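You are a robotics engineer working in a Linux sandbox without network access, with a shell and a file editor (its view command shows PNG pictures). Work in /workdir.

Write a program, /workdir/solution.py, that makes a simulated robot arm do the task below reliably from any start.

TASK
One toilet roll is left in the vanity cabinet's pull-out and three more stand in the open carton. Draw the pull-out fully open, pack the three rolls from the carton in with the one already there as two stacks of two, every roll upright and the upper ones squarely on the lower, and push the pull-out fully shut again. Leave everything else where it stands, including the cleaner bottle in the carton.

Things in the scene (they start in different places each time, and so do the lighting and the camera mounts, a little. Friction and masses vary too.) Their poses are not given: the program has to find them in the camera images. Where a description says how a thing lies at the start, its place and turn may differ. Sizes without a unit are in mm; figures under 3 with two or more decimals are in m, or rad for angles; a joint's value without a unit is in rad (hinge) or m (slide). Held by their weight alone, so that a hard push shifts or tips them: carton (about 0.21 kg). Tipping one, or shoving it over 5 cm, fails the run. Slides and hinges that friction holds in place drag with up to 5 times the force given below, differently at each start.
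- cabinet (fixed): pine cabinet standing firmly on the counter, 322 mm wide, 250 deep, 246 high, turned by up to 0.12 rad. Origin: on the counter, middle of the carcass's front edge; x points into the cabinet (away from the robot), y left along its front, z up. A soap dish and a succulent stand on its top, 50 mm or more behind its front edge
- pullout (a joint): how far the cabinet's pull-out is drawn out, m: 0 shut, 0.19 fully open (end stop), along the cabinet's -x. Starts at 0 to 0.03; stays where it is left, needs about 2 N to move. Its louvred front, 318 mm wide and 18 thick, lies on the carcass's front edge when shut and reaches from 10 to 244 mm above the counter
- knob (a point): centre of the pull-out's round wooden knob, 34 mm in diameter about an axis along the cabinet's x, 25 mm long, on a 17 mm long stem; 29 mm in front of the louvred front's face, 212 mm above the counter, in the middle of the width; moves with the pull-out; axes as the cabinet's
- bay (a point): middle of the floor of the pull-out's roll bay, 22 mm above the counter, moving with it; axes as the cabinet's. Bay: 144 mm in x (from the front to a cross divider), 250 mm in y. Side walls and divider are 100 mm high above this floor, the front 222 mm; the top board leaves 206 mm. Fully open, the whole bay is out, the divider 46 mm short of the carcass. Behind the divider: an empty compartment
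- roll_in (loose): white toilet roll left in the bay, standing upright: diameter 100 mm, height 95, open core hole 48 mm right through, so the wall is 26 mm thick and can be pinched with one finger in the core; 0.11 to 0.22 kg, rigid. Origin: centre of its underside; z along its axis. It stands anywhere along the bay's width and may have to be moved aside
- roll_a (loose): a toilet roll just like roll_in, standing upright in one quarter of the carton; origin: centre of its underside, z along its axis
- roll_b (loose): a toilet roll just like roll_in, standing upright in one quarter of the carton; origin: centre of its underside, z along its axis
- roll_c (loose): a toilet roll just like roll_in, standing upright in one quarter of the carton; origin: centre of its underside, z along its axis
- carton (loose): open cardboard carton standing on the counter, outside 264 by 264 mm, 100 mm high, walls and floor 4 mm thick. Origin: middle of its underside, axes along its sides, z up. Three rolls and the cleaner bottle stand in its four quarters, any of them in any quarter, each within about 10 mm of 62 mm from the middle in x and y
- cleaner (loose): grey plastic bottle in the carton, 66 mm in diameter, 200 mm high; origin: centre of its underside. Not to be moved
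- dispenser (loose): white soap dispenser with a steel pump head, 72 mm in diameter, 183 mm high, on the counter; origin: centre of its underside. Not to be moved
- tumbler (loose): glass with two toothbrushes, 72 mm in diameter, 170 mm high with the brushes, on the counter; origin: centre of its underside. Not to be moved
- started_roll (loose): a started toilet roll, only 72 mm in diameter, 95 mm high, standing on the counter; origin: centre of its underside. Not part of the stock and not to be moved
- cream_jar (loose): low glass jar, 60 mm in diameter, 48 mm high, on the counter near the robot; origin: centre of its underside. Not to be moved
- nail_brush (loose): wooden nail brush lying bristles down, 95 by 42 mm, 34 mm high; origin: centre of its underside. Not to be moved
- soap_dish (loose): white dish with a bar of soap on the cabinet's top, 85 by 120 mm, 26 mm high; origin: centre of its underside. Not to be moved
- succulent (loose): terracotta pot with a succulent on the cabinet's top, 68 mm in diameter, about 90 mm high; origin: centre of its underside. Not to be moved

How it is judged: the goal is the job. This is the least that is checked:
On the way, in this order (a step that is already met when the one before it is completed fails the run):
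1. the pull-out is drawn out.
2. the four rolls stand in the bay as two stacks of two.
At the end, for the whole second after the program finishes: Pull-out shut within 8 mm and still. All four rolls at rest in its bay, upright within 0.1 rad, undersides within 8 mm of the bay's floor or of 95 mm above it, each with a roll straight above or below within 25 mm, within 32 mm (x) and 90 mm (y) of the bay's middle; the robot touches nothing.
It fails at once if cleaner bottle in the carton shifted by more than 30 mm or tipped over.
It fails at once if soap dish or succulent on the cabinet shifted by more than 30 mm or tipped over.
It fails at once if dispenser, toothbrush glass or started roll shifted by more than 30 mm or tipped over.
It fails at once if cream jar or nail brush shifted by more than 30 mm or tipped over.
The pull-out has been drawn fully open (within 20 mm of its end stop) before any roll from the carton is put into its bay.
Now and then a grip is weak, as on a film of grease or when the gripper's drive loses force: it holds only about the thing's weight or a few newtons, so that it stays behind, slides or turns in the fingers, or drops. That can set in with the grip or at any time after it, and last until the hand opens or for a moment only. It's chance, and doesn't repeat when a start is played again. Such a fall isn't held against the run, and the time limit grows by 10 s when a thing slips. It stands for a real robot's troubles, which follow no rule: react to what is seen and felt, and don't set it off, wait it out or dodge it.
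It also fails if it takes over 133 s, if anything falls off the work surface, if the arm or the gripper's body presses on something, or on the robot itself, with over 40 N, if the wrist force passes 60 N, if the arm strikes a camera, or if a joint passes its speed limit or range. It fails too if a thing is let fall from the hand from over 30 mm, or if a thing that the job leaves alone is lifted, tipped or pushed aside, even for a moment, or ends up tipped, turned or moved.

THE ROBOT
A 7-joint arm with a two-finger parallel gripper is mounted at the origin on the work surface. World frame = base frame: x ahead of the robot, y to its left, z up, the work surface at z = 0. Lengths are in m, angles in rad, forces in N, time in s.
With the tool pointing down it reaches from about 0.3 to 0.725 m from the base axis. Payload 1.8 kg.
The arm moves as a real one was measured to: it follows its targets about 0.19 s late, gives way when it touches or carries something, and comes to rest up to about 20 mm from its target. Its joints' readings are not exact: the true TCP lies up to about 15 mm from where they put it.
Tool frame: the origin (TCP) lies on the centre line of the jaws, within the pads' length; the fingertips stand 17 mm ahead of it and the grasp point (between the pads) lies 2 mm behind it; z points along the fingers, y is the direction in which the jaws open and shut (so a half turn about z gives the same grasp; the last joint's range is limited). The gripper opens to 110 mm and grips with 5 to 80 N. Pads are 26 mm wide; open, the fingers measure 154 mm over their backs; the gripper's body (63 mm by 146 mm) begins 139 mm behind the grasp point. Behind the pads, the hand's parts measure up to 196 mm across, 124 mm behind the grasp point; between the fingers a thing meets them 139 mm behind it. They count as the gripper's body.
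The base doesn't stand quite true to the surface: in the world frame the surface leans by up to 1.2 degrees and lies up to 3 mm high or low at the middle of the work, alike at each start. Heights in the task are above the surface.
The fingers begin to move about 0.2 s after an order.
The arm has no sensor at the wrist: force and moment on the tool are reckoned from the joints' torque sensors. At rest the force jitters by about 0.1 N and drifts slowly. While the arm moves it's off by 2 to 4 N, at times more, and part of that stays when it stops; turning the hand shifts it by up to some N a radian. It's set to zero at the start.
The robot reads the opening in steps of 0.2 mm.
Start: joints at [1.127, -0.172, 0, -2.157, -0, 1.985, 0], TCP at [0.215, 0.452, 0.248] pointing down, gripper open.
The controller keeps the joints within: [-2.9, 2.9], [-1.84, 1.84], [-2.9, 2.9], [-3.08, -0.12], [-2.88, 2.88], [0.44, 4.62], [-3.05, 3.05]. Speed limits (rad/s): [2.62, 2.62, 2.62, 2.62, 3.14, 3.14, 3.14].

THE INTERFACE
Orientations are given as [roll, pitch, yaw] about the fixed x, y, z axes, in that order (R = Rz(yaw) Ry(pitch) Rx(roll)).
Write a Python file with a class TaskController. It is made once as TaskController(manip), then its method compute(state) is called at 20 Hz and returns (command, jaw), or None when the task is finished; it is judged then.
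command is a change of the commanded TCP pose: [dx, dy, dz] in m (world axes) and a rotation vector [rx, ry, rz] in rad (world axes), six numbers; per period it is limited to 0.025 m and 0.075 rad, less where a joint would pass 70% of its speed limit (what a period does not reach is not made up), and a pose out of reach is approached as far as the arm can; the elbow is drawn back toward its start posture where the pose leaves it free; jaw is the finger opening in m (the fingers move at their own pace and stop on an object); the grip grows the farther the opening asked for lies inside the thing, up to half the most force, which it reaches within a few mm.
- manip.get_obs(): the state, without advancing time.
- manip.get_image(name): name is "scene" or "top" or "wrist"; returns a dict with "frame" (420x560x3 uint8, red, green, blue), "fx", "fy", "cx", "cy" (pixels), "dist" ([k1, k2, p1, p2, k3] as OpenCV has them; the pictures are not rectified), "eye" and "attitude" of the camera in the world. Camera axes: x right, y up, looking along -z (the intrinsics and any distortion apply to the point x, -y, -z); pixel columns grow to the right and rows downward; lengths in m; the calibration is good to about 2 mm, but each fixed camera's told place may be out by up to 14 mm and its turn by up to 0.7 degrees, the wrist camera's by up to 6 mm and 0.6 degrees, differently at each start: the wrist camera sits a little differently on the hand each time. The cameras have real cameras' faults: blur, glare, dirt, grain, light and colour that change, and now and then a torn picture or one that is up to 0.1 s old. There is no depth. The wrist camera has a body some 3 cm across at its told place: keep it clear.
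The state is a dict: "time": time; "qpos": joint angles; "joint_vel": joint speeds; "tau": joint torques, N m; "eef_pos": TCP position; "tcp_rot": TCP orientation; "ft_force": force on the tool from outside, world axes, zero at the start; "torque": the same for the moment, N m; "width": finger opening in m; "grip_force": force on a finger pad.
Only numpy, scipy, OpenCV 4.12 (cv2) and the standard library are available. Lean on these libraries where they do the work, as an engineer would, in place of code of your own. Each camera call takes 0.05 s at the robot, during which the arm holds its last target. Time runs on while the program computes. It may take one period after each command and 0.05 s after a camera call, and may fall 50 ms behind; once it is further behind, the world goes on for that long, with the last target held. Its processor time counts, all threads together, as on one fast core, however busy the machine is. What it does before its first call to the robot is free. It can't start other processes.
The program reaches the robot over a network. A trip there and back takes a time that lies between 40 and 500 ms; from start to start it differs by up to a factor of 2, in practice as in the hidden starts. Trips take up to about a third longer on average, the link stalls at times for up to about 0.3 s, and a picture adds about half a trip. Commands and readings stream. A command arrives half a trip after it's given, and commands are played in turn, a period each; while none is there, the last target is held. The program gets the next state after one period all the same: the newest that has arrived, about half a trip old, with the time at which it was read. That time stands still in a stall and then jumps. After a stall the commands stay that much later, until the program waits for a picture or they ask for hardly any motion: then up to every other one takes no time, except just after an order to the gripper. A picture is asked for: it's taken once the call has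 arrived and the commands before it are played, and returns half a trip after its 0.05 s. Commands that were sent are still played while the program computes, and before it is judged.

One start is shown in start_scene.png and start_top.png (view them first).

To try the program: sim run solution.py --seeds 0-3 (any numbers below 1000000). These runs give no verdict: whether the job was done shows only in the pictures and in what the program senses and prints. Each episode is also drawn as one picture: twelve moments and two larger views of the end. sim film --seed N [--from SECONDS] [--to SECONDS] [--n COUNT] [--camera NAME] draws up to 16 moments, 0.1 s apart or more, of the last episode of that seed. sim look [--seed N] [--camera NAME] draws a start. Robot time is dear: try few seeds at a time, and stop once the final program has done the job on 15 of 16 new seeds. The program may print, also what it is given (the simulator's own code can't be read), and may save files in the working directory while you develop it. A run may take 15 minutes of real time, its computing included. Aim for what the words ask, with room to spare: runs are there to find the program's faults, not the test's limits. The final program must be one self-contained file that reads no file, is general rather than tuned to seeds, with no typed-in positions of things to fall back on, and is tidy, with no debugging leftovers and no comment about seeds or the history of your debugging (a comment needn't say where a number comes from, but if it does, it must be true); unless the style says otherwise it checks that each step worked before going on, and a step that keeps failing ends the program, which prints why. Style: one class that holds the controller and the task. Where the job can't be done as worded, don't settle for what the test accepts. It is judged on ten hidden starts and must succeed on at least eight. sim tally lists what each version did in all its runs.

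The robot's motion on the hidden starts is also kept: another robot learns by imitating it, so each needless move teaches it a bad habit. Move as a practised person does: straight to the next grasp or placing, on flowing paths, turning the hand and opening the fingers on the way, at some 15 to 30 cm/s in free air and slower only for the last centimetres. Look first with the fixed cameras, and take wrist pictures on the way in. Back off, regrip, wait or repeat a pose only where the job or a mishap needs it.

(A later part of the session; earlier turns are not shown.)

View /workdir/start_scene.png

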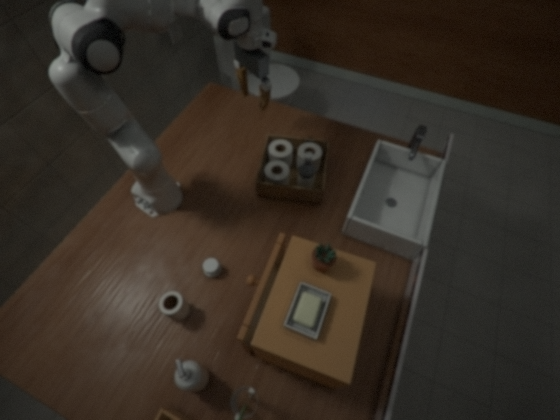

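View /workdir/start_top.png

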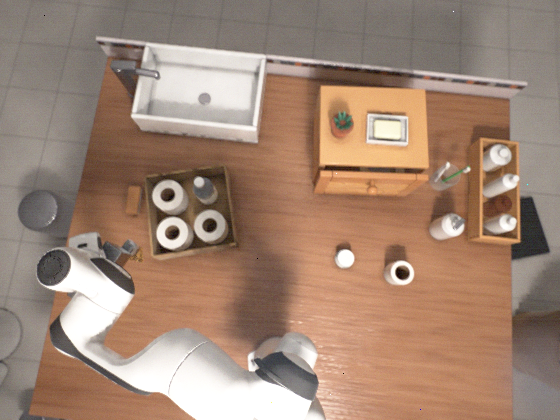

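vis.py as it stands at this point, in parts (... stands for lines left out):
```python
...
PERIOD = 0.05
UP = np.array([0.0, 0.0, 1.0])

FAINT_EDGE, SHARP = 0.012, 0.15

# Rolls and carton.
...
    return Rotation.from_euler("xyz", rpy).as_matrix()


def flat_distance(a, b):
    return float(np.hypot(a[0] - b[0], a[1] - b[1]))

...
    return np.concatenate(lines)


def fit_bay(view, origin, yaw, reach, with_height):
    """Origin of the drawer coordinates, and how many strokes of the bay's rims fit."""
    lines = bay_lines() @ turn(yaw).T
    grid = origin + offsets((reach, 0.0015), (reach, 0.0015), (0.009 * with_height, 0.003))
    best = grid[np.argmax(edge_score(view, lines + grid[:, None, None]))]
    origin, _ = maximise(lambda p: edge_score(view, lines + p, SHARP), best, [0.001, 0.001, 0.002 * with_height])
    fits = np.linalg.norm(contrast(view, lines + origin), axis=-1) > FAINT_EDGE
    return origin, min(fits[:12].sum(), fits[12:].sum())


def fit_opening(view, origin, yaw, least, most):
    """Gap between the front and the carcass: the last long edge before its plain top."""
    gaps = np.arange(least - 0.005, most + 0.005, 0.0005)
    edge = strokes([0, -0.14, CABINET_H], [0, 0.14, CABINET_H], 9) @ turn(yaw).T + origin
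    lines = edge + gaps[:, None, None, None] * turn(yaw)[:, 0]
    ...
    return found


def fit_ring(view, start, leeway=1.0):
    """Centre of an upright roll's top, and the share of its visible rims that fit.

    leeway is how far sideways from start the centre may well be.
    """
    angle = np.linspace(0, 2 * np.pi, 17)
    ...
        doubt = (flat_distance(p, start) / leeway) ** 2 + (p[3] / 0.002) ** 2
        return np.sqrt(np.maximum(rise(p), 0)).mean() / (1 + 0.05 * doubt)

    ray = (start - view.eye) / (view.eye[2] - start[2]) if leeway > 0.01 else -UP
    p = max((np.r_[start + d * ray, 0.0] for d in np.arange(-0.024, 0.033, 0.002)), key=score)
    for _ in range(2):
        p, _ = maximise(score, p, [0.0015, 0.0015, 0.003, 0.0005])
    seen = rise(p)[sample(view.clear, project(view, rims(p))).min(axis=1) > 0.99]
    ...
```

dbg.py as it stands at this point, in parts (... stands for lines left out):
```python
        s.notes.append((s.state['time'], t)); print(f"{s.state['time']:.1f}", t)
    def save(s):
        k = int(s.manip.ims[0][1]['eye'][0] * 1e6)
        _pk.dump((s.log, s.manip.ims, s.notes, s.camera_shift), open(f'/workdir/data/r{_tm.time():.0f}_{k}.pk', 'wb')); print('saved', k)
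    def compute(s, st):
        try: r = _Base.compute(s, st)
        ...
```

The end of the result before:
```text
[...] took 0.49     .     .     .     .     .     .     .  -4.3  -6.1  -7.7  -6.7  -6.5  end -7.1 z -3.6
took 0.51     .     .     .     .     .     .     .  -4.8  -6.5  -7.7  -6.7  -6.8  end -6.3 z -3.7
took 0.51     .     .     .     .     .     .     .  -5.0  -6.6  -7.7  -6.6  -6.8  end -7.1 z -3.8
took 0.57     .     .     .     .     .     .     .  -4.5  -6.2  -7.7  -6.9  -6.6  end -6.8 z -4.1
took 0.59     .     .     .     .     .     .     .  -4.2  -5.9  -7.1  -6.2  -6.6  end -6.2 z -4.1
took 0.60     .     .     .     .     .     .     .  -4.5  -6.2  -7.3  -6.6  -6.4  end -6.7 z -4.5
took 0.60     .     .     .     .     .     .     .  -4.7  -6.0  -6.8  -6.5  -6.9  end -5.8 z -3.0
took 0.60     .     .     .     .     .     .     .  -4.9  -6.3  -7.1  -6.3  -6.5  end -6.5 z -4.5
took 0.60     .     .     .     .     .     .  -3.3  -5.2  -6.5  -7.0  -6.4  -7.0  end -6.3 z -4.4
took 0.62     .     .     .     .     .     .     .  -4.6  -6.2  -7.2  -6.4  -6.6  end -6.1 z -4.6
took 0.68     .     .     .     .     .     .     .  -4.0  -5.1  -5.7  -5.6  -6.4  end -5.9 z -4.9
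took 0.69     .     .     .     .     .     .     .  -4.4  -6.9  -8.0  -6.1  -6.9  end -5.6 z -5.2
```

```bash
cd /workdir; python3 - <<'E'
s=open('vis.py').read()
s='''"""Open the vanity's pull-out, pack four toilet rolls in it as two stacks, and shut it.

The fixed cameras give the layout and the wrist camera the last centimetres.
Rolls are carried by their wall, one finger in the core.  A roll's position is
always the centre of its top.  Lengths are in m, angles in rad, forces in N.
"""
'''+s
a=s.index("\n\n\ndef turn")
s=s[:a]+'''
PINCH_R, PINCH_DEPTH = 0.0365, 0.016
PINCH_OPEN, PINCH_LOOSE, PINCH_EMPTY = 0.048, 0.041, 0.016
KNOB_OPEN, PUSH_OPEN, FULL_OPEN = 0.056, 0.010, 0.110

# The arm, as measured.  The hand leans about the outward direction by more than
# the joints report, and its target has to lead it (outward, upward) by an amount
# that depends on which way it travels.
WRIST_LEAN, WRIST_TO_TCP = 0.037, 0.331
LEAD_UP, LEAD_DOWN, LEAD_DOWN_LADEN = (-0.0005, 0.009), (0.0062, 0.0042), (0.008, 0.005)
STROKE_LEAD = 0.030

# Speeds, and TCP heights for travelling and for looking.
FAST, MEDIUM, SLOW, TURN_RATE = 0.28, 0.16, 0.07, 1.2
OVER_ALL, VIEW_HEIGHT = 0.290, 0.335
LOWER_TOP, UPPER_TOP = BAY_FLOOR + ROLL_H, BAY_FLOOR + 2 * ROLL_H'''+s[a:]
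s=s.replace("FAINT_EDGE, SHARP = 0.012, 0.15","FAINT_EDGE, SHARP = 0.012, 0.15  # edge strengths, in mean brightness per pixel")
s=s.replace('''def flat_distance''','''def outward(point):
    return turn(np.arctan2(point[1], point[0]))[:, 0]


def lean(point):
    """Rotation from the hand's reported attitude to its true one."""
    return Rotation.from_rotvec(WRIST_LEAN * outward(point)).as_matrix()


def within_reach(point):
    """The point, drawn in if need be so that the elbow stays bent."""
    excess = np.hypot(point[0], point[1]) - 0.088 - np.sqrt(0.695 ** 2 - point[2] ** 2)
    return point - max(excess, 0.0) * outward(point)


def flat_distance''')
s=s.replace("def fit_bay(view, origin, yaw, reach, with_height):","def fit_bay(view, origin, yaw):")
s=s.replace("offsets((reach, 0.0015), (reach, 0.0015), (0.009 * with_height, 0.003))","offsets((0.032, 0.002), (0.010, 0.002), (0.008, 0.004))").replace("0.002 * with_height","0.002")
s=s.replace('''    ray = (start - view.eye) / (view.eye[2] - start[2]) if leeway > 0.01 else -UP
    p = max((np.r_[start + d * ray, 0.0] for d in np.arange(-0.024, 0.033, 0.002)), key=score)
''','''    if leeway is None:
        down, depths = (start - view.eye) / (view.eye[2] - start[2]), np.arange(-0.024, 0.025, 0.002)
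    else:
        down, depths = -UP, np.arange(-0.004, 0.031, 0.002)
    p = max((np.r_[start + d * down, 0.0] for d in depths), key=score)
''').replace("leeway=1.0","leeway=None").replace("/ leeway)","/ (leeway or np.inf))").replace("    leeway is how far sideways from start the centre may well be.","    With a leeway the roll is known to be about that close to start sideways,\n    though it may have slid down.")
open('vis.py','w').write(s)
c=open('ctl.py').read()
head=c[:c.index("PINCH_R, PINCH_DEPTH =")]
open('ctl.py','w').write(head+'''class TaskController:
    """The task is one generator that yields a motion command each period."""

    def __init__(self, manip):
        self.manip = manip
        self.state = manip.get_obs()
        self.trip = 0.5
        self.aim, self.yaw = self.tcp, float(self.state["tcp_rot"][2])  # where the plan has got to
        self.ordered, self.ordered_turn = self.tcp + [0.0013, 0.0027, 0.004], hand_down(self.yaw)
        self.jaw = FULL_OPEN
        self.mounting = None
        self.carcass = self.drawer = self.cabinet_yaw = None
        self.carton = self.carton_yaw = self.cleaner = None
        self.carton_checked = False
        self.stock, self.packed = [], []
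        self.script = self.job()

    def compute(self, state):
        self.state = state
        try:
            return next(self.script), self.jaw
        except StopIteration:
            return None
        except RuntimeError as why:
            self.say(f"Stopped: {why}")
            return None

    def say(self, text):
        print(f"{self.state['time']:5.1f} s  {text}")

    def job(self):
        self.survey()
        yield from self.open_drawer()
        mishaps = 0
        while step := self.next_step():
            if not (yield from self.transfer(*step)):
                mishaps += 1
                if mishaps > 5:
                    raise RuntimeError("moving the rolls keeps failing")
        yield from self.shut_drawer()

    # ------------------------------------------------------------ motion

    @property
    def tcp(self):
        return np.array(self.state["eef_pos"], float)

    @property
    def tool(self):
        return lean(self.tcp) @ matrix(self.state["tcp_rot"])

    def hold(self, seconds):
        for _ in range(round(seconds / PERIOD)):
            yield np.zeros(6)

    def flowing_path(self, legs):
        """Poses a period apart through the legs, corners rounded, and the jaw orders on the way."""
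        knots, times, jaws = [np.r_[self.aim, self.yaw]], [0.0], []
        window = np.hanning(11)[1:-1]
        for point, speed, *rest in legs:
            knot = np.r_[within_reach(point), rest[0] if rest else knots[-1][3]]
            step = knot - knots[-1]
            jaws += [(times[-1] / PERIOD + len(window) / 2, jaw) for jaw in rest[1:]]
            times.append(times[-1] + max(np.linalg.norm(step[:3]) / speed, abs(step[3]) / TURN_RATE, 1e-3))
            knots.append(knot)
        clock = np.arange(2 - len(window), times[-1] / PERIOD + len(window)) * PERIOD
        path = [np.convolve(np.interp(clock, times, k), window / window.sum(), "valid") for k in np.transpose(knots)]
        return np.transpose(path), jaws

    def move(self, *legs, steer=False, stop=None):
        """Follow legs of (point, speed[, yaw[, jaw]]); False if stop() cut that short.

        With steer, the arm's drift across the path is taken out on the way.
        """
        path, jaws = self.flowing_path(legs)
        trim, trail = np.zeros(3), []
        for tick, pose in enumerate(path):
            if stop and stop():
                return False
            while jaws and jaws[0][0] <= tick:
                self.jaw = jaws.pop(0)[1]
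            step = pose[:3] - self.aim
            command = step + self.lead_change(step, trim)
            if steer and np.linalg.norm(step) > 2e-4:
                trail = trail[-24:] + [(pose[:3], step / np.linalg.norm(step), trim)]
            if trail:
                nudge = self.drift_nudge(trail, trim)
                trim, command = trim + nudge, command + nudge
            self.aim, self.yaw = pose[:3], pose[3]
            self.ordered = self.ordered + command
            yield np.r_[command, self.turn_command()]
        return True

    def turn_command(self):
        wanted = lean(self.aim).T @ hand_down(self.yaw)
        twist = Rotation.from_matrix(wanted @ self.ordered_turn.T).as_rotvec()
        twist[:2] = np.clip(twist[:2], -0.005, 0.005)
        self.ordered_turn = Rotation.from_rotvec(twist).as_matrix() @ self.ordered_turn
        return twist

    def lead_change(self, step, trim):
        """Ease the target's lead toward what the joints' friction needs for going up or down."""
        if abs(step[2]) < np.hypot(step[0], step[1]):
            return np.zeros(3)
        out, up = LEAD_UP if step[2] > 0 else LEAD_DOWN_LADEN if self.jaw == 0.0 else LEAD_DOWN
        lead, radial = self.ordered - trim - self.aim, outward(self.aim)
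        return ((out - lead @ radial) * radial + (up - lead[2]) * UP) * min(abs(step[2]) / 0.008, 0.4)

    def drift_nudge(self, trail, trim):
        """Readings come late, so they are compared with the nearest point passed, as trimmed then."""
        point, heading, trim_then = min(trail, key=lambda passed: np.linalg.norm(passed[0] - self.tcp))
        wanted = trim_then + point - self.tcp - trim
        wanted -= heading * (wanted @ heading)
        if point[2] > 0.215:  # higher up, the outward error passes by itself
            wanted -= outward(point) * (wanted @ outward(point))
        return np.clip(0.25 * wanted, -0.001, 0.001)

    def settle(self):
        """Wait until the readings show the arm at rest after the last command."""
        start, past = self.state["time"], []
        while (now := self.state["time"]) < start + 2.0:
            past = [p for p in past if p[0] > now - 0.16] + [(now, self.tcp)]
            if now > max(start + self.trip, past[0][0]) + 0.09 and np.linalg.norm(self.tcp - past[0][1]) < 0.0007:
                break
            yield np.zeros(6)

    def work_jaw(self, opening):
        """Order the opening and wait until the fingers have moved and stopped."""
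        self.jaw = opening
        start, before = self.state["time"], self.state["width"]
        since, last = start, before
        while (now := self.state["time"]) < start + 1.5:
            if abs(self.state["width"] - last) > 0.0005:
                since, last = now, self.state["width"]
            elif abs(last - before) > 0.002 and now > since + 0.09:
                break
            yield np.zeros(6)

    def grip(self, least, most, opening):
        """Close on something between least and most thick; a feeble grip is taken anew."""
        yield from self.work_jaw(0.0)
        if least < self.state["width"] < most and self.state["grip_force"] < 10.0:
            self.say("The grip is feeble; gripping again.")
            yield from self.work_jaw(opening)
            yield from self.work_jaw(0.0)
        self.aim = self.tcp
        self.note("grip", self.state["width"], self.state["grip_force"])
        return least < self.state["width"] < most

    def pushed(self, limit):
        """A test that is true once the force on the hand has changed by more than limit."""
        rest = np.array(self.state["ft_force"])
        return lambda: np.linalg.norm(self.state["ft_force"] - rest) > limit

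    def emptied(self):
        return self.state["width"] < PINCH_EMPTY

    def fly_to(self, point, yaw, jaw):
        """Take the empty hand up out of where it is, across, and to point."""
        if flat_distance(self.aim, point) < 0.02:
            yield from self.move((np.r_[self.aim[:2], point[2]], FAST), (point, MEDIUM, yaw, jaw))
            return
        legs = [(np.r_[self.aim[:2], OVER_ALL], FAST)] if self.aim[2] < OVER_ALL else []
        legs.append((np.r_[point[:2], max(point[2], OVER_ALL)], FAST, yaw, jaw))
        yield from self.move(*legs, (point, 0.8 * FAST))

    # ------------------------------------------------------------ seeing

    def picture(self, camera):
        asked = self.state["time"]
        image = self.manip.get_image(camera)
        self.state = self.manip.get_obs()
        self.trip = float(np.clip((self.state["time"] - asked) / 1.3, 0.05, 0.6))
        return make_view(image)

    def look(self, pause=0.2):
        """A wrist picture at rest.  Motion goes on from where the arm really is."""
        yield from self.hold(pause)
        view = self.picture("wrist")
        self.aim = self.tcp
        if np.linalg.norm(self.ordered - self.aim) > 0.025:  # the arm did not take every command in full
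            self.note("ORDERED RESET", self.ordered - self.aim)
            self.ordered = self.aim + LEAD_DOWN[0] * outward(self.aim) + LEAD_DOWN[1] * UP
        view.eye, view.R = self.aim + lean(self.aim) @ (view.eye - self.aim), lean(self.aim) @ view.R
        hand = self.aim, self.tool, self.state["width"]
        if self.mounting is None:
            self.mounting = fit_fingers(view, *hand)
            self.note("shift", self.mounting)
        view = remount(view, self.tool, self.mounting)
        hide_fingers(view, *hand)
        return view

    def see_rolls(self, view, near, reach, count=1):
        """Tops of the upright rolls within reach of near and at about its height."""
        tops = []
        for match, spot in find_rings(view, near, reach, count):
            if match > 0.65:
                top, share = fit_ring(view, spot)
                self.note("ring", match, share, top, top - near)
                if share > 0.7 and abs(top[2] - near[2]) < 0.022:
                    tops.append(top)
        return tops

    def as_reported(self, point):
        """Where the joints will report the TCP when it truly is at point."""
        return point + (lean(point) - np.eye(3)) @ (WRIST_TO_TCP * UP)

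    def survey(self):
        """Find the cabinet and the carton with the fixed cameras."""
        ahead = np.array([0.45, 0.0, CARTON_FLOOR + ROLL_H])
        for _ in range(3):
            views = [self.picture(camera) for camera in ("top", "scene")]
            (a, yaw_a), (b, yaw_b) = [find_cabinet(view, (0.72, -0.12)) for view in views]
            first, second = [np.array([p for _, p in find_rings(view, ahead, (0.3, 0.6), 3, 0.003)])
                             for view in views]
            second = second[[np.argmin(np.linalg.norm(second - p, axis=1)) for p in first]]
            if flat_distance(a, b) < 0.06 and np.abs(first - second).max() < 0.06:
                self.carcass, self.cabinet_yaw = self.as_reported((a + b) / 2), (yaw_a + yaw_b) / 2
                self.drawer = self.carcass - 0.015 * turn(self.cabinet_yaw)[:, 0]
                self.stock = [self.as_reported(p) for p in (first + second) / 2]
                self.infer_carton()
                return
        raise RuntimeError("the fixed cameras don't agree on the cabinet and the three rolls")

'''+c[c.index("    def infer_carton"):c.index("    # ------------------------------------------------------------ the pull-out")]+'''    # ------------------------------------------------------------ the pull-out

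    def opening(self):
        return self.in_drawer(self.carcass)[0]

    def see_front(self):
        """Place the pull-out's front from above the knob; returns the picture that showed it."""
        for _ in range(3):
            view = yield from self.look()
            origin, yaw, share = fit_front(view, self.drawer, self.cabinet_yaw, 0.045)
            self.note("front", origin, origin - self.drawer, yaw, share)
            if share > 0.7:
                self.drawer, self.cabinet_yaw = origin, yaw
                return view
        raise RuntimeError("the pull-out's front can't be made out")

    def see_bay(self):
        """Look down into the bay, place it, and list the rolls that stand in it."""
        yield from self.fly_to(self.in_world([0.062, 0.010, VIEW_HEIGHT]), self.cabinet_yaw, KNOB_OPEN)
        for _ in range(3):
            view = yield from self.look()
            origin, fits = fit_bay(view, self.drawer, self.cabinet_yaw)
            self.note("bay", origin, origin - self.drawer, fits)
            if fits >= 6:
                break
        else:
            raise RuntimeError("the bay can't be made out")
        self.drawer = origin
        lower, upper = [self.see_rolls(view, self.in_world([BAY_DEPTH / 2, 0, z]), (0.05, 0.12), 2)
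                        for z in (LOWER_TOP, UPPER_TOP)]
        hidden = [p for p in self.packed if p[2] < UPPER_TOP - ROLL_H / 2
                  and any(flat_distance(p, q) < 1.8 * ROLL_R for q in upper)
                  and all(flat_distance(p, q) > ROLL_R for q in lower)]
        self.packed = lower + hidden + upper

    def stroke(self, end, *approach, stop):
        """Slide the pull-out until the TCP is at end; the soft arm is aimed past it."""
        axis = turn(self.cabinet_yaw)[:, 0]
        along = axis * np.sign((end - (approach[-1][0] if approach else self.aim)) @ axis)
        legs = [*approach, (end - 0.008 * along, 0.9 * MEDIUM), (end + STROKE_LEAD * along, SLOW)]
        for _ in range(2):
            if not (yield from self.move(*legs, steer=bool(approach), stop=stop)):
                break
            yield from self.settle()
            short = (end - self.tcp) @ along
            self.note("stroke", short, self.state["ft_force"], self.state["width"])
            if short < 0.006 or stop():
                break
            legs = [(self.aim + min(short + 0.005, 0.02) * along, SLOW)]

    def pull(self):
        """Grip the knob and draw it out to the end stop, or until it slips."""
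        knob = self.in_world(KNOB)
        reached = yield from self.move((knob + 0.055 * UP, MEDIUM, self.cabinet_yaw, KNOB_OPEN),
                                       (knob + 0.015 * UP, 0.7 * MEDIUM), (knob, SLOW),
                                       steer=True, stop=self.pushed(14))
        if reached and (yield from self.grip(0.022, 0.038, KNOB_OPEN)):
            self.note("knob", self.tcp - knob)
            axis, start, hard = turn(self.cabinet_yaw)[:, 0], self.tcp, self.pushed(28)
            left = TRAVEL - self.opening()
            yield from self.stroke(start - left * axis, stop=lambda: self.emptied() or hard())
            drawn = (start - self.tcp) @ axis
            if self.emptied():
                self.say("The knob slipped from the fingers.")
                drawn -= KNOB_L
            self.drawer = self.drawer - np.clip(drawn, 0.0, left) * axis
            # Let go while the target comes back to the hand, so that the arm doesn't spring.
            self.jaw, rest = KNOB_OPEN, self.tcp
            slack = 0.0 if self.emptied() else max((rest - self.aim) @ axis - 0.008, 0.0)
            yield from self.move((self.aim + slack * axis, MEDIUM))
            self.aim = self.aim if self.emptied() else rest
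        else:
            yield from self.work_jaw(KNOB_OPEN)

    def open_drawer(self):
        above = self.in_world([KNOB[0], 0.010, VIEW_HEIGHT])
        yield from self.move((above + 0.025 * UP, FAST, self.cabinet_yaw), (above, MEDIUM))
        view = yield from self.see_front()
        self.carcass = self.in_world([fit_opening(view, self.drawer, self.cabinet_yaw), 0, 0])
        self.note("gap", self.opening())
        for _ in range(4):
            yield from self.pull()
            if self.opening() > TRAVEL - 0.025:
                yield from self.see_bay()
                if self.opening() > TRAVEL - 0.010:
                    self.say(f"Pull-out drawn out {self.opening() * 1000:.0f} mm.")
                    return
            yield from self.fly_to(self.in_world([KNOB[0], 0.010, VIEW_HEIGHT]), self.cabinet_yaw, FULL_OPEN)
            yield from self.see_front()
        raise RuntimeError("the pull-out won't open fully")

    def shut_drawer(self):
        """Push on the knob with the sides of the fingers."""
        face = KNOB - [KNOB_L / 2 + PAD_HALF, 0, 0.004]
        for _ in range(3):
            before = self.in_world(face - [0.018, 0, 0])
            high = max(self.aim[2], OVER_ALL)
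            yield from self.stroke(self.in_world(face + [self.opening(), 0, 0]),
                                   (np.r_[self.aim[:2], high], FAST),
                                   (np.r_[before[:2], OVER_ALL], FAST, self.cabinet_yaw, PUSH_OPEN),
                                   (before, MEDIUM), (self.in_world(face + [0.008, 0, 0]), SLOW),
                                   stop=self.pushed(28))
            self.drawer = self.in_world([np.clip(self.in_drawer(self.tcp)[0] - face[0], 0, self.opening()), 0, 0])
            yield from self.move((self.in_world(face - [0.010, 0, 0]), MEDIUM),
                                 (self.in_world([face[0], 0.010, VIEW_HEIGHT]), FAST, self.yaw, KNOB_OPEN))
            view = yield from self.see_front()
            gap = fit_opening(view, self.drawer, self.cabinet_yaw)
            if gap < 0.004 and self.opening() < 0.010:
                self.say(f"Pull-out shut, gap {max(gap, 0) * 1000:.1f} mm.")
                return
        raise RuntimeError("the pull-out won't shut")

    # ------------------------------------------------------------ the rolls

    def next_step(self):
        """The rolls that may be moved next and where the one moved is to go; None when all are packed."""
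        lower = [p for p in self.packed if p[2] < UPPER_TOP - ROLL_H / 2]
        upper = [p for p in self.packed if p[2] > UPPER_TOP - ROLL_H / 2]
        if not lower:
            raise RuntimeError("no upright roll is seen in the bay")
        askew = [p for p in upper if min(flat_distance(p, q) for q in lower) > 0.014]
        if len(lower) == 1:
            _, y, z = self.in_drawer(lower[0])
            if abs(y) > 0.042:
                middle_of_rest = -np.copysign(BAY_HALF + ROLL_R - abs(y), y) / 2
                return askew or self.stock, self.in_world([BAY_DEPTH / 2, middle_of_rest, z])
            if upper:
                return upper, self.carton + (CARTON_FLOOR + ROLL_H) * UP
            return lower, self.in_world([BAY_DEPTH / 2, np.copysign(0.061, y), z])
        # The stack farther from the carton comes first.
        for base in sorted(lower, key=lambda p: -flat_distance(p, self.carton)):
            if all(flat_distance(base, p) > 0.014 for p in upper):
                x, y, z = self.in_drawer(base)
                apart = np.clip(2 * ROLL_R + 0.010 - flat_distance(*lower[:2]), 0.0, 0.005)
                return askew or self.stock, self.in_world([max(x, ROLL_R + 0.007), y + np.copysign(apart, y), z + ROLL_H])
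        return None

'''+c[c.index("    def plan"):c.index("    def take")].replace('self.note("plan", *best)','self.note("plan", *best[2:])')+'''    def route(self, start, end):
        """Corners of the shortest clear way for a carried roll from above start to above end."""
        solids = np.array(self.solids())
        beside_bay = self.in_world([0.088, np.copysign(FRONT_HALF + 0.07, self.in_drawer(start)[1]), 0])
        routes = []
        for corners in ([start, end], [start, beside_bay, end]):
            points = np.vstack([np.linspace(a, b, 25) for a, b in zip(corners, corners[1:])])
            gap = gaps(points, solids) - ROLL_R
            blocking = gap.min(axis=0) < np.minimum(0.028, np.minimum(gap[0], gap[-1]) - 0.003)
            height = max(np.max(solids[blocking, 2], initial=0) + 0.033 + ROLL_H, end[2], start[2] + 0.14)
            way = [np.r_[p[:2], height] for p in corners]
            routes.append((np.linalg.norm(np.diff([start, *way, end], axis=0), axis=1).sum(), way))
        return min(routes, key=lambda r: r[0])[1]

    def forget(self, roll):
        self.stock = [p for p in self.stock if p is not roll]
        self.packed = [p for p in self.packed if p is not roll]

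    def transfer(self, rolls, goal):
        """Move one of the rolls to goal.  After a mishap, find out where things stand and return False."""
        if not rolls:
            raise RuntimeError("a roll is missing")
        roll, side, take_yaw, put_yaw = self.plan(rolls, goal)
        trouble = yield from self.take(roll, side, take_yaw)
        self.forget(roll)
        place = roll
        if not trouble:
            trouble = yield from self.put(roll, goal, side, put_yaw)
            place = self.tcp
        if trouble:
            self.say(trouble)
            yield from self.recover(place)
        return not trouble

    def take(self, roll, side, yaw):
        """Pinch the roll's wall from above; returns what went wrong, if anything."""
        yield from self.fly_to(pinch_point(roll, yaw, side) + 0.10 * UP, yaw, PINCH_OPEN)
        for _ in range(2):
            if seen := self.see_rolls((yield from self.look()), roll, 0.04):
                break
        else:
            return "The roll is not where it was."
        error = seen[0] - roll
        if not self.carton_checked and any(p is roll for p in self.stock):
            # The fixed cameras' error is much the same for everything in the carton.
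            self.carton_checked = True
            for place in (*self.stock, self.carton, self.cleaner):
                place += error
        roll[:] = seen[0]
        grasp = pinch_point(roll, yaw, side)
        if not (yield from self.move((grasp + 0.050 * UP, MEDIUM), (grasp, 1.2 * SLOW),
                                     steer=True, stop=self.pushed(14))):
            return "The fingers struck something."
        if not (yield from self.grip(0.020, 0.034, PINCH_OPEN)):
            yield from self.work_jaw(PINCH_OPEN)
            return "The fingers missed the roll's wall."
        self.note("took", (self.tcp - grasp) @ hand_down(yaw))
        return None

    def held_top(self, side):
        return self.tcp + self.tool @ [0, -side * PINCH_R, -PINCH_DEPTH]

    def carry(self, start, goal, side, yaw):
        """Bring the roll to just above the rims and rolls around goal; False if it is lost."""
        rim = max([self.in_world([0, 0, BAY_RIM])[2]] + [p[2] for p in self.packed])
        x, y, _ = self.in_drawer(goal)
        hover = np.r_[self.in_world([max(x, 0.082), y, 0])[:2], rim + 0.033 + ROLL_H]
        way = [pinch_point(p, yaw, side) for p in self.route(start, hover)]
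        self.note("way", *way)
        return (yield from self.move((np.r_[self.aim[:2], way[0][2]], 0.75 * FAST), *[(p, FAST, yaw) for p in way[1:]],
                                     (pinch_point(hover, yaw, side), MEDIUM), stop=self.emptied))

    def put(self, start, goal, side, yaw):
        """Stand the held roll at goal; returns what went wrong, if anything."""
        slid = 0.0
        shift_only = flat_distance(start, goal) < 0.08 and abs(start[2] - goal[2]) < 0.02
        if not shift_only and not (yield from self.carry(start, goal, side, yaw)):
            return "The roll slipped from the fingers."
        for attempt in range(3):
            if attempt or not shift_only:
                view = yield from self.look()
                if self.emptied():
                    return "The roll slipped from the fingers."
                top, share = fit_ring(view, self.held_top(side), 0.003)
                slid = max((self.held_top(side) - top)[2], 0.0) if share > 0.6 else 0.0
                self.note("held", share, (top - self.held_top(side)) @ self.tool, self.state["width"], self.state["grip_force"])
            target = pinch_point(goal, yaw, side) + (slid - 0.005) * UP
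            if shift_only and not attempt:
                legs = [(self.aim + 0.016 * UP, SLOW), (target + 0.022 * UP, 1.5 * SLOW, yaw)]
            elif self.aim[2] > target[2] + 0.07:
                legs = [(np.r_[target[:2], self.aim[2] - 0.02], 1.5 * SLOW), (target + 0.018 * UP, 0.8 * MEDIUM)]
            else:
                legs = [(target + 0.018 * UP, 1.5 * SLOW)]
            start_height, hard = self.aim[2], self.pushed(14)
            yield from self.move(*legs, (target, 0.8 * SLOW), steer=True, stop=lambda: self.emptied() or hard())
            if not self.emptied():
                yield from self.settle()
            if self.emptied():
                return "The roll slipped from the fingers."
            self.note("down", self.tcp - target, self.state["ft_force"])
            if self.tcp[2] - target[2] < 0.028:
                break
            self.say("The roll caught on something on its way down.")
            yield from self.move((np.r_[self.aim[:2], max(start_height, self.tcp[2] + 0.025)], MEDIUM))
            goal = self.sidestep(goal)
        else:
            raise RuntimeError("the roll can't be lowered into the bay")
        rest = np.r_[self.held_top(side)[:2], goal[2]]
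        self.jaw = PINCH_LOOSE
        top, share = fit_ring((yield from self.look(0.4)), rest, 0.005)
        self.note("rel", share, top - rest, top - goal, self.state["width"])
        if share < 0.65 or np.abs(top - rest).max() > 0.010:
            return "The roll doesn't seem to stand where it was put."
        self.packed.append(top)
        self.say("Roll stands at x {:.0f}, y {:.0f}, z {:.0f} mm in the bay.".format(
            *1000 * (self.in_drawer(top) - [BAY_DEPTH / 2, 0, LOWER_TOP])))
        return None

    def sidestep(self, goal):
        """The goal moved a little away from the edge that the roll is resting on."""
        moment = np.array(self.state["torque"])
        return goal

    # ------------------------------------------------------------ mishaps

    def see_counter(self, place):
        """Look down on place and add the upright rolls outside the bay to the stock."""
        yaw = np.clip(self.yaw, *np.arctan2(place[1], place[0]) + np.array([-1.5, 1.5]))
        yield from self.fly_to(np.r_[place[:2], VIEW_HEIGHT + 0.03], yaw, FULL_OPEN)
        view = yield from self.look(0.4)
        for z in (ROLL_H + 0.002, 2 * ROLL_H + 0.004):
            for top in self.see_rolls(view, np.r_[place[:2], z], 0.26, 4):
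                if not self.over_bay(top):
                    self.stock = [p for p in self.stock if np.linalg.norm(p - top) > ROLL_R] + [top]

    def over_bay(self, point, margin=0.0):
        x, y, _ = self.in_drawer(point)
        return -margin < x < TRAVEL + margin and abs(y) < BAY_HALF + margin

    def recover(self, place):
        """Find the roll last known at place, and whatever it may have shifted."""
        def all_found():
            return len(self.stock) + len(self.packed) >= 4

        near_bay = self.over_bay(place, 0.06)
        if near_bay:
            yield from self.see_bay()
        if not all_found():
            yield from self.see_counter(place)
        if not all_found():
            for camera in ("top", "scene"):
                for match, spot in find_rings(self.picture(camera), np.array([0.45, 0.0, ROLL_H]), (0.3, 0.6), 5, 0.003):
                    spot = self.as_reported(spot)
                    new = all(flat_distance(spot, p) > 0.07 for p in self.stock + self.packed)
                    if match > 0.75 and new and not all_found():
                        yield from self.see_bay() if self.over_bay(spot) else self.see_counter(spot)
        if not all_found():
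            raise RuntimeError("a roll was lost and isn't seen standing anywhere")
''')
s=open('vis.py').read()
s=s.replace("def fit_opening(view, origin, yaw, least, most):","def fit_opening(view, origin, yaw):").replace("np.arange(least - 0.005, most + 0.005, 0.0005)","np.arange(-0.005, 0.036, 0.0005)")
open('vis.py','w').write(s)
d=open('dbg.py').read().replace("s.camera_shift","s.mounting");open('dbg.py','w').write(d)
E
cat vis.py ctl.py dbg.py > dev.py; sim run dev.py --seeds 5-8
```

```text
seed 5: ran (64.53 s, 0.6 s of it while the program computed)
  peaks (forces smoothed over 0.04 s; joint_speed as a share of its limit): {'wrist_N': 14.16, 'joint_speed': 0.38}
  printed:
    4.7 shift [-0.0022 -0.0017 -0.0051 -0.    ]
    4.7 front [ 0.6365 -0.1515  0.0062] [0.0226 0.0053 0.0065] -0.0555 0.9545
    4.7 gap 0.0000
    6.9 grip 0.0287 39.7043
    6.9 knob [ 0.0012 -0.0003 -0.0015]
    9.7 stroke 0.0009 [16.2632 -4.5063 -4.0798] 0.0287
    11.9 bay [ 0.4493 -0.1414  0.004 ] [ 0.0016 -0.0004 -0.0023] 12
    11.9 ring 0.8755 1.0000 [ 0.5053 -0.1582  0.1169] [-0.0159 -0.0128 -0.0041]
     11.9 s  Pull-out drawn out 187 mm.
    11.9 plan -1 -0.0635 -0.0792 0.0000 0.0000
    13.7 ring 0.8746 1.0000 [ 0.5057 -0.1578  0.1206] [0.0004 0.0004 0.0037]
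    15.7 grip 0.0260 39.9072
    15.7 took [ 0.0005 -0.0018 -0.0006]
    17.8 down [-0.0017  0.0026  0.0096] [-0.6065 -0.3998  3.7929]
    18.6 rel 0.8667 [ 0.0011 -0.0012  0.007 ] [-0.0008  0.0014  0.007 ] 0.0409
     18.6 s  Roll stands at x -1, y -60, z 3 mm in the bay.
    18.6 plan 1 -0.1598 0.6141 0.0539 1.4386
    22.8 ring 0.9482 1.0000 [0.5251 0.3885 0.1023] [0.0033 0.0158 0.0035]
    24.8 grip 0.0260 39.1963
    24.8 took [0.0019 0.0007 0.0001]
    24.8 way [0.5462 0.3586 0.312 ] [0.5709 0.0525 0.312 ] [ 0.5554 -0.1182  0.312 ]
    29.1 held 1.0000 [ 0.0006 -0.0001 -0.0012] 0.0258 38.9675
    31.3 down [-0.0008 -0.0003  0.0033] [ 1.0473 -0.6437  2.2113]
    32.2 rel 1.0000 [-0.0005 -0.0003 -0.0004] [-0.0011 -0.0007 -0.0004] 0.0409
     32.2 s  Roll stands at x -1, y 57, z 3 mm in the bay.
    32.2 plan -1 0.4961 0.3427 0.0000 0.0000
    36.0 ring 0.8819 1.0000 [0.5873 0.2691 0.102 ] [ 0.0043 -0.0026 -0.0003]
    38.2 grip 0.0258 36.9782
    38.2 took [ 0.0002  0.0009 -0.0011]
    38.2 way [0.5751 0.3035 0.238 ] [ 0.5156 -0.1711  0.238 ]
    41.9 held 0.9091 [-0.0019  0.0021 -0.003 ] 0.0258 36.9772
    43.5 down [ 0.0014 -0.0013  0.0032] [ 0.458  -0.5116  2.1291]
    44.4 rel 0.9333 [-0.0019  0.0025 -0.    ] [-0.0005  0.0012 -0.    ] 0.0409
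     44.4 s  Roll stands at x -2, y -59, z 98 mm in the bay.
    44.4 plan -1 -0.2634 -0.2275 0.0000 0.0000
    47.8 ring 0.9358 1.0000 [0.466  0.2251 0.0991] [ 0.0013 -0.0031 -0.0032]
    49.8 grip 0.0260 42.3092
    49.8 took [ 0.0001 -0.      0.    ]
    49.8 way [0.4742 0.2607 0.3309] [0.5581 0.1179 0.3309] [ 0.5426 -0.0535  0.3309]
    53.3 held 0.5385 [0.0005 0.0013 0.0061] 0.0260 42.3215
    55.6 down [ 0.0012 -0.0005  0.0023] [ 4.0332 -2.8138 -1.2258]
    56.5 rel 1.0000 [ 0.0005  0.0006 -0.0013] [ 0.0021  0.0001 -0.0013] 0.0409
     56.5 s  Roll stands at x 1, y 57, z 96 mm in the bay.
    61.1 stroke 0.0011 [-7.2737  2.9705  1.4643] 0.0100
    63.0 front [ 0.6373 -0.1524  0.0075] [ 0.0019 -0.0007  0.0035] -0.0587 1.0000
     63.0 s  Pull-out shut, gap 0.0 mm.
    saved 208222
seed 6: ran (67.51 s, 0.65 s of it while the program computed)
  peaks (forces smoothed over 0.04 s; joint_speed as a share of its limit): {'wrist_N': 12.78, 'joint_speed': 0.36}
  printed:
    5.0 shift [ 0.0035 -0.0025  0.0004  0.0012]
    5.0 front [ 0.652  -0.0884  0.0073] [-0.0074  0.0036  0.0076] -0.0180 0.8636
    5.0 gap 0.0290
    7.4 grip 0.0287 39.9988
    7.4 knob [ 0.0012 -0.0006  0.0004]
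    10.1 stroke 0.0000 [12.339  -1.7832 -5.1093] 0.0287
    12.6 bay [ 0.4932 -0.0844  0.0067] [ 0.0022  0.0011 -0.0007] 12
    12.6 ring 0.9095 1.0000 [ 0.5818 -0.0607  0.1236] [ 0.0166  0.025  -0.0001]
     12.6 s  Pull-out drawn out 188 mm.
    12.6 plan 1 -0.0440 -0.0435 0.0000 0.0000
    14.6 ring 0.8640 0.8696 [ 0.5809 -0.0607  0.1238] [-0.0009  0.      0.0002]
    16.8 grip 0.0258 37.4131
    16.8 took [-0.0006 -0.0009 -0.0002]
    18.8 down [-0.0005 -0.0011  0.0049] [-0.6443 -2.9229  2.6139]
    19.9 rel 1.0000 [ 0.0016 -0.0008  0.0015] [ 0.0009 -0.0019  0.0015] 0.0409
     19.9 s  Roll stands at x 1, y 59, z 1 mm in the bay.
    19.9 plan -1 0.4490 -0.7292 0.0000 1.2376
    23.6 ring 0.9231 1.0000 [0.5221 0.22   0.1018] [0.0042 0.0077 0.003 ]
    25.8 grip 0.0258 41.2380
    25.8 took [-0.0003  0.0005 -0.0002]
    25.8 way [0.5465 0.2472 0.2407] [0.6096 0.1702 0.2407] [ 0.5985 -0.1165  0.2407]
    29.8 held 1.0000 [ 0.0045  0.0051 -0.0039] 0.0258 41.1987
    32.1 down [-0.0007 -0.0005  0.0025] [-3.2262 -5.1475  3.8383]
    33.2 rel 0.8125 [-0.0001 -0.0033 -0.0003] [-0.0002 -0.0039 -0.0003] 0.0409
     33.2 s  Roll stands at x -0, y -62, z 1 mm in the bay.
    33.2 plan 1 -0.5800 -0.4357 0.0000 0.0000
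    37.2 ring 0.9312 1.0000 [0.5532 0.3434 0.1046] [ 0.0024 -0.002   0.0029]
    39.3 grip 0.0258 43.5839
    39.3 took [0.0003 0.0001 0.0002]
    39.3 way [0.5378 0.3103 0.2407] [0.5699 0.1099 0.2407] [ 0.5587 -0.1807  0.2407]
    43.1 held 0.9000 [0.0001 0.0028 0.0052] 0.0258 43.4884
    44.7 down [ 0.0018 -0.0008 -0.0001] [-0.0946 -4.6559  3.2535]
    45.9 rel 1.0000 [-0.0028  0.0004  0.0005] [-0.0004 -0.0003  0.0005] 0.0409
     45.9 s  Roll stands at x -1, y -62, z 97 mm in the bay.
    45.9 plan 1 0.5061 0.7333 0.0000 0.0000
    49.8 ring 0.9178 1.0000 [0.43   0.3551 0.1025] [-0.0022  0.0012  0.0008]
    51.9 grip 0.0261 36.9447
    51.9 took [-0.0003  0.0002 -0.0002]
    51.9 way [0.4544 0.328  0.3323] [0.6097 0.1159 0.3323] [ 0.6007 -0.0538  0.3323]
    55.9 held 1.0000 [-0.0027  0.0029  0.0007] 0.0243 42.3331
    58.2 down [ 0.0026 -0.      0.003 ] [-1.0439 -0.3672  3.014 ]
    59.2 rel 1.0000 [-0.0012  0.0018 -0.0001] [ 0.0016  0.0016 -0.0001] 0.0409
     59.2 s  Roll stands at x 3, y 61, z 96 mm in the bay.
    63.9 stroke -0.0002 [-9.3463 -0.6319 -0.0862] 0.0100
    65.9 front [ 0.6819 -0.0899  0.0079] [ 0.0009 -0.0021  0.0013] -0.0303 0.9545
     65.9 s  Pull-out shut, gap 0.0 mm.
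    saved 231502
seed 7: ran (60.82 s, 0.55 s of it while the program computed)
  peaks (forces smoothed over 0.04 s; joint_speed as a share of its limit): {'wrist_N': 14.76, 'joint_speed': 0.32}
  printed:
    4.7 shift [ 0.0014  0.0006 -0.0026  0.0046]
    4.7 front [ 0.5982 -0.0755  0.0064] [0.0124 0.0007 0.0066] -0.0645 1.0000
    4.7 gap 0.0100
    7.0 grip 0.0287 39.8516
    7.0 knob [ 0.0005 -0.0004 -0.0009]
    9.7 stroke -0.0019 [10.3259 -5.1341 -6.3663] 0.0287
    12.3 bay [ 0.4178 -0.0641  0.0045] [-0.0007 -0.0002 -0.0019] 12
    12.3 ring 0.8892 1.0000 [ 0.481  -0.1406  0.1191] [-0.0086 -0.0719 -0.0024]
     12.3 s  Pull-out drawn out 191 mm.
    12.3 plan 1 0.7359 0.5646 0.0000 0.2477
    15.8 ring 0.8825 0.9130 [0.3584 0.4184 0.1027] [-0.002   0.0032  0.0039]
    17.9 grip 0.0256 37.6128
    17.9 took [-0.0004  0.0004 -0.0003]
    17.9 way [0.378  0.3875 0.312 ] [0.5399 0.128  0.312 ] [ 0.5225 -0.0489  0.312 ]
    22.5 held 0.9091 [ 0.0002 -0.0002 -0.0003] 0.0256 37.6425
    24.8 down [-0.0016 -0.0025  0.0093] [-3.0312 -3.5576  4.3796]
    25.8 rel 0.9333 [-0.0004 -0.0011  0.0049] [-0.0015 -0.0034  0.0049] 0.0409
     25.8 s  Roll stands at x -1, y 48, z 3 mm in the bay.
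    25.8 plan -1 0.3292 0.1957 0.0000 0.0000
    29.7 ring 0.9074 0.9565 [0.361  0.2965 0.1014] [ 0.0025  0.0011 -0.0013]
    31.8 grip 0.0256 37.7192
    31.8 took [-0.0006 -0.0002 -0.0006]
    31.8 way [0.3539 0.3323 0.312 ] [0.5133 0.1946 0.312 ] [ 0.4879 -0.1057  0.312 ]
    36.4 held 0.9231 [ 0.0001 -0.0021  0.0015] 0.0256 37.7377
    38.0 down [ 0.0043 -0.0013  0.0075] [-0.4782 -1.1232  1.9277]
    39.0 rel 0.8125 [-0.0007  0.0006  0.0055] [ 0.0037 -0.0005  0.0055] 0.0409
     39.0 s  Roll stands at x -0, y -73, z 98 mm in the bay.
    39.0 plan -1 1.2657 0.3777 0.0000 0.0000
    43.0 ring 0.9796 1.0000 [0.4841 0.4279 0.1027] [ 0.0039  0.0018 -0.    ]
    45.2 grip 0.0258 42.0589
    45.2 took [-0.0004  0.0006  0.0005]
    45.2 way [0.4707 0.4618 0.3316] [0.5069 0.1927 0.3316] [0.4893 0.0124 0.3316]
    49.3 held 0.6923 [-0.0008  0.0026 -0.0028] 0.0258 42.0107
    51.8 down [ 0.0008 -0.0021  0.0023] [-0.2988 -1.3394  0.2101]
    52.7 rel 1.0000 [-0.0014 -0.0009 -0.0012] [-0.0005 -0.0029 -0.0012] 0.0409
     52.7 s  Roll stands at x -2, y 45, z 96 mm in the bay.
    57.3 stroke 0.0015 [-11.3909   2.101    2.4765] 0.0100
    59.2 front [ 0.6072 -0.0766  0.0067] [ 0.0005 -0.0003  0.0022] -0.0655 1.0000
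     59.2 s  Pull-out shut, gap 0.0 mm.
    saved 189409
seed 8: ran (66.14 s, 0.57 s of it while the program computed)
  peaks (forces smoothed over 0.04 s; joint_speed as a share of its limit): {'wrist_N': 12.55, 'joint_speed': 0.33}
  printed:
    5.0 shift [ 0.0033  0.0009 -0.0011 -0.0014]
    5.0 front [ 0.5543 -0.1868  0.0049] [-0.0102  0.0111  0.0052] 0.0659 1.0000
    5.0 gap 0.0265
    7.3 grip 0.0287 39.8710
    7.3 knob [0.0004 0.0009 0.0011]
    10.0 stroke -0.0023 [ 9.2956  7.0206 -6.879 ] 0.0287
    12.4 bay [ 0.393  -0.1983  0.0036] [ 0.0019 -0.0008 -0.0013] 12
    12.4 ring 0.8996 1.0000 [ 0.4756 -0.2018  0.1183] [ 0.0107 -0.0082 -0.0024]
     12.4 s  Pull-out drawn out 188 mm.
    12.4 plan -1 0.0788 0.1029 0.0000 0.0000
    14.3 ring 0.8840 1.0000 [ 0.4759 -0.2004  0.1199] [0.0004 0.0013 0.0016]
    16.4 grip 0.0261 37.3785
    16.4 took [ 0.0004 -0.0016 -0.0006]
    18.8 down [-0.0017  0.0052  0.006 ] [-1.126   6.1674  0.2385]
    19.8 rel 0.9286 [0.0006 0.0001 0.0039] [-0.0015  0.005   0.0039] 0.0409
     19.8 s  Roll stands at x -1, y -56, z 2 mm in the bay.
    19.8 plan 1 -0.0475 0.7969 0.0000 1.6101
    24.0 ring 0.8763 0.9474 [0.4581 0.3505 0.1032] [-0.0081  0.0229  0.0044]
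    25.9 grip 0.0246 39.9801
    25.9 took [0.0014 0.0013 0.0002]
    25.9 way [0.4842 0.325  0.312 ] [ 0.497 -0.159  0.312]
    30.4 held 0.9231 [ 0.0008 -0.0005 -0.0005] 0.0246 39.9749
    32.7 down [-0.001   0.0001  0.0059] [-3.4899  1.7667  4.0923]
    33.6 rel 0.9286 [-0.0009  0.0008  0.0003] [-0.0013  0.0013  0.0003] 0.0409
     33.6 s  Roll stands at x -1, y 61, z 2 mm in the bay.
    33.6 plan 1 1.3665 1.0099 0.0000 0.0000
    37.5 ring 0.9602 1.0000 [0.3552 0.2715 0.0983] [-0.0039  0.0006 -0.0049]
    39.6 grip 0.0246 39.2023
    39.6 took [-0.0002 -0.0001 -0.0009]
    39.6 way [0.3861 0.2521 0.2376] [0.4967 0.0166 0.2376] [ 0.5095 -0.2681  0.2376]
    43.6 held 1.0000 [-0.0023 -0.0001 -0.0013] 0.0246 39.2428
    45.2 down [ 0.003  -0.0025  0.0038] [-1.2732  0.9572  5.745 ]
    46.1 rel 1.0000 [-0.0019  0.0023  0.0014] [0.0017 0.0001 0.0014] 0.0409
     46.1 s  Roll stands at x 1, y -56, z 98 mm in the bay.
    46.1 plan -1 0.7388 0.4987 0.0000 0.0000
    49.7 ring 0.9611 1.0000 [0.43   0.1705 0.0995] [ 0.0019  0.0001 -0.0037]
    51.8 grip 0.0246 36.9268
    51.8 took [ 0.0001 -0.0003 -0.0011]
    51.8 way [0.4126 0.2025 0.3306] [0.4483 0.0681 0.3306] [ 0.4534 -0.1     0.3306]
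    55.2 held 0.9231 [-0.0021  0.0011  0.0005] 0.0246 36.9331
    57.4 down [ 0.0009 -0.0021  0.0029] [-1.4367  2.7458 -0.7378]
    58.3 rel 0.9333 [-0.0022  0.0001 -0.0024] [-0.0012 -0.0021 -0.0024] 0.0409
     58.3 s  Roll stands at x -2, y 59, z 94 mm in the bay.
    62.7 stroke -0.0006 [-10.5549   8.611    1.349 ] 0.0100
    64.6 front [ 0.5812 -0.1855  0.0055] [0.0004 0.0004 0.0019] 0.0647 1.0000
     64.6 s  Pull-out shut, gap 0.5 mm.
    saved 227491
seed 5 drawn, picture: /workdir/pics/film_24_5.png
seed 6 drawn, picture: /workdir/pics/film_24_6.png
seed 7 drawn, picture: /workdir/pics/film_24_7.png
seed 8 drawn, picture: /workdir/pics/film_24_8.png
4 run
```

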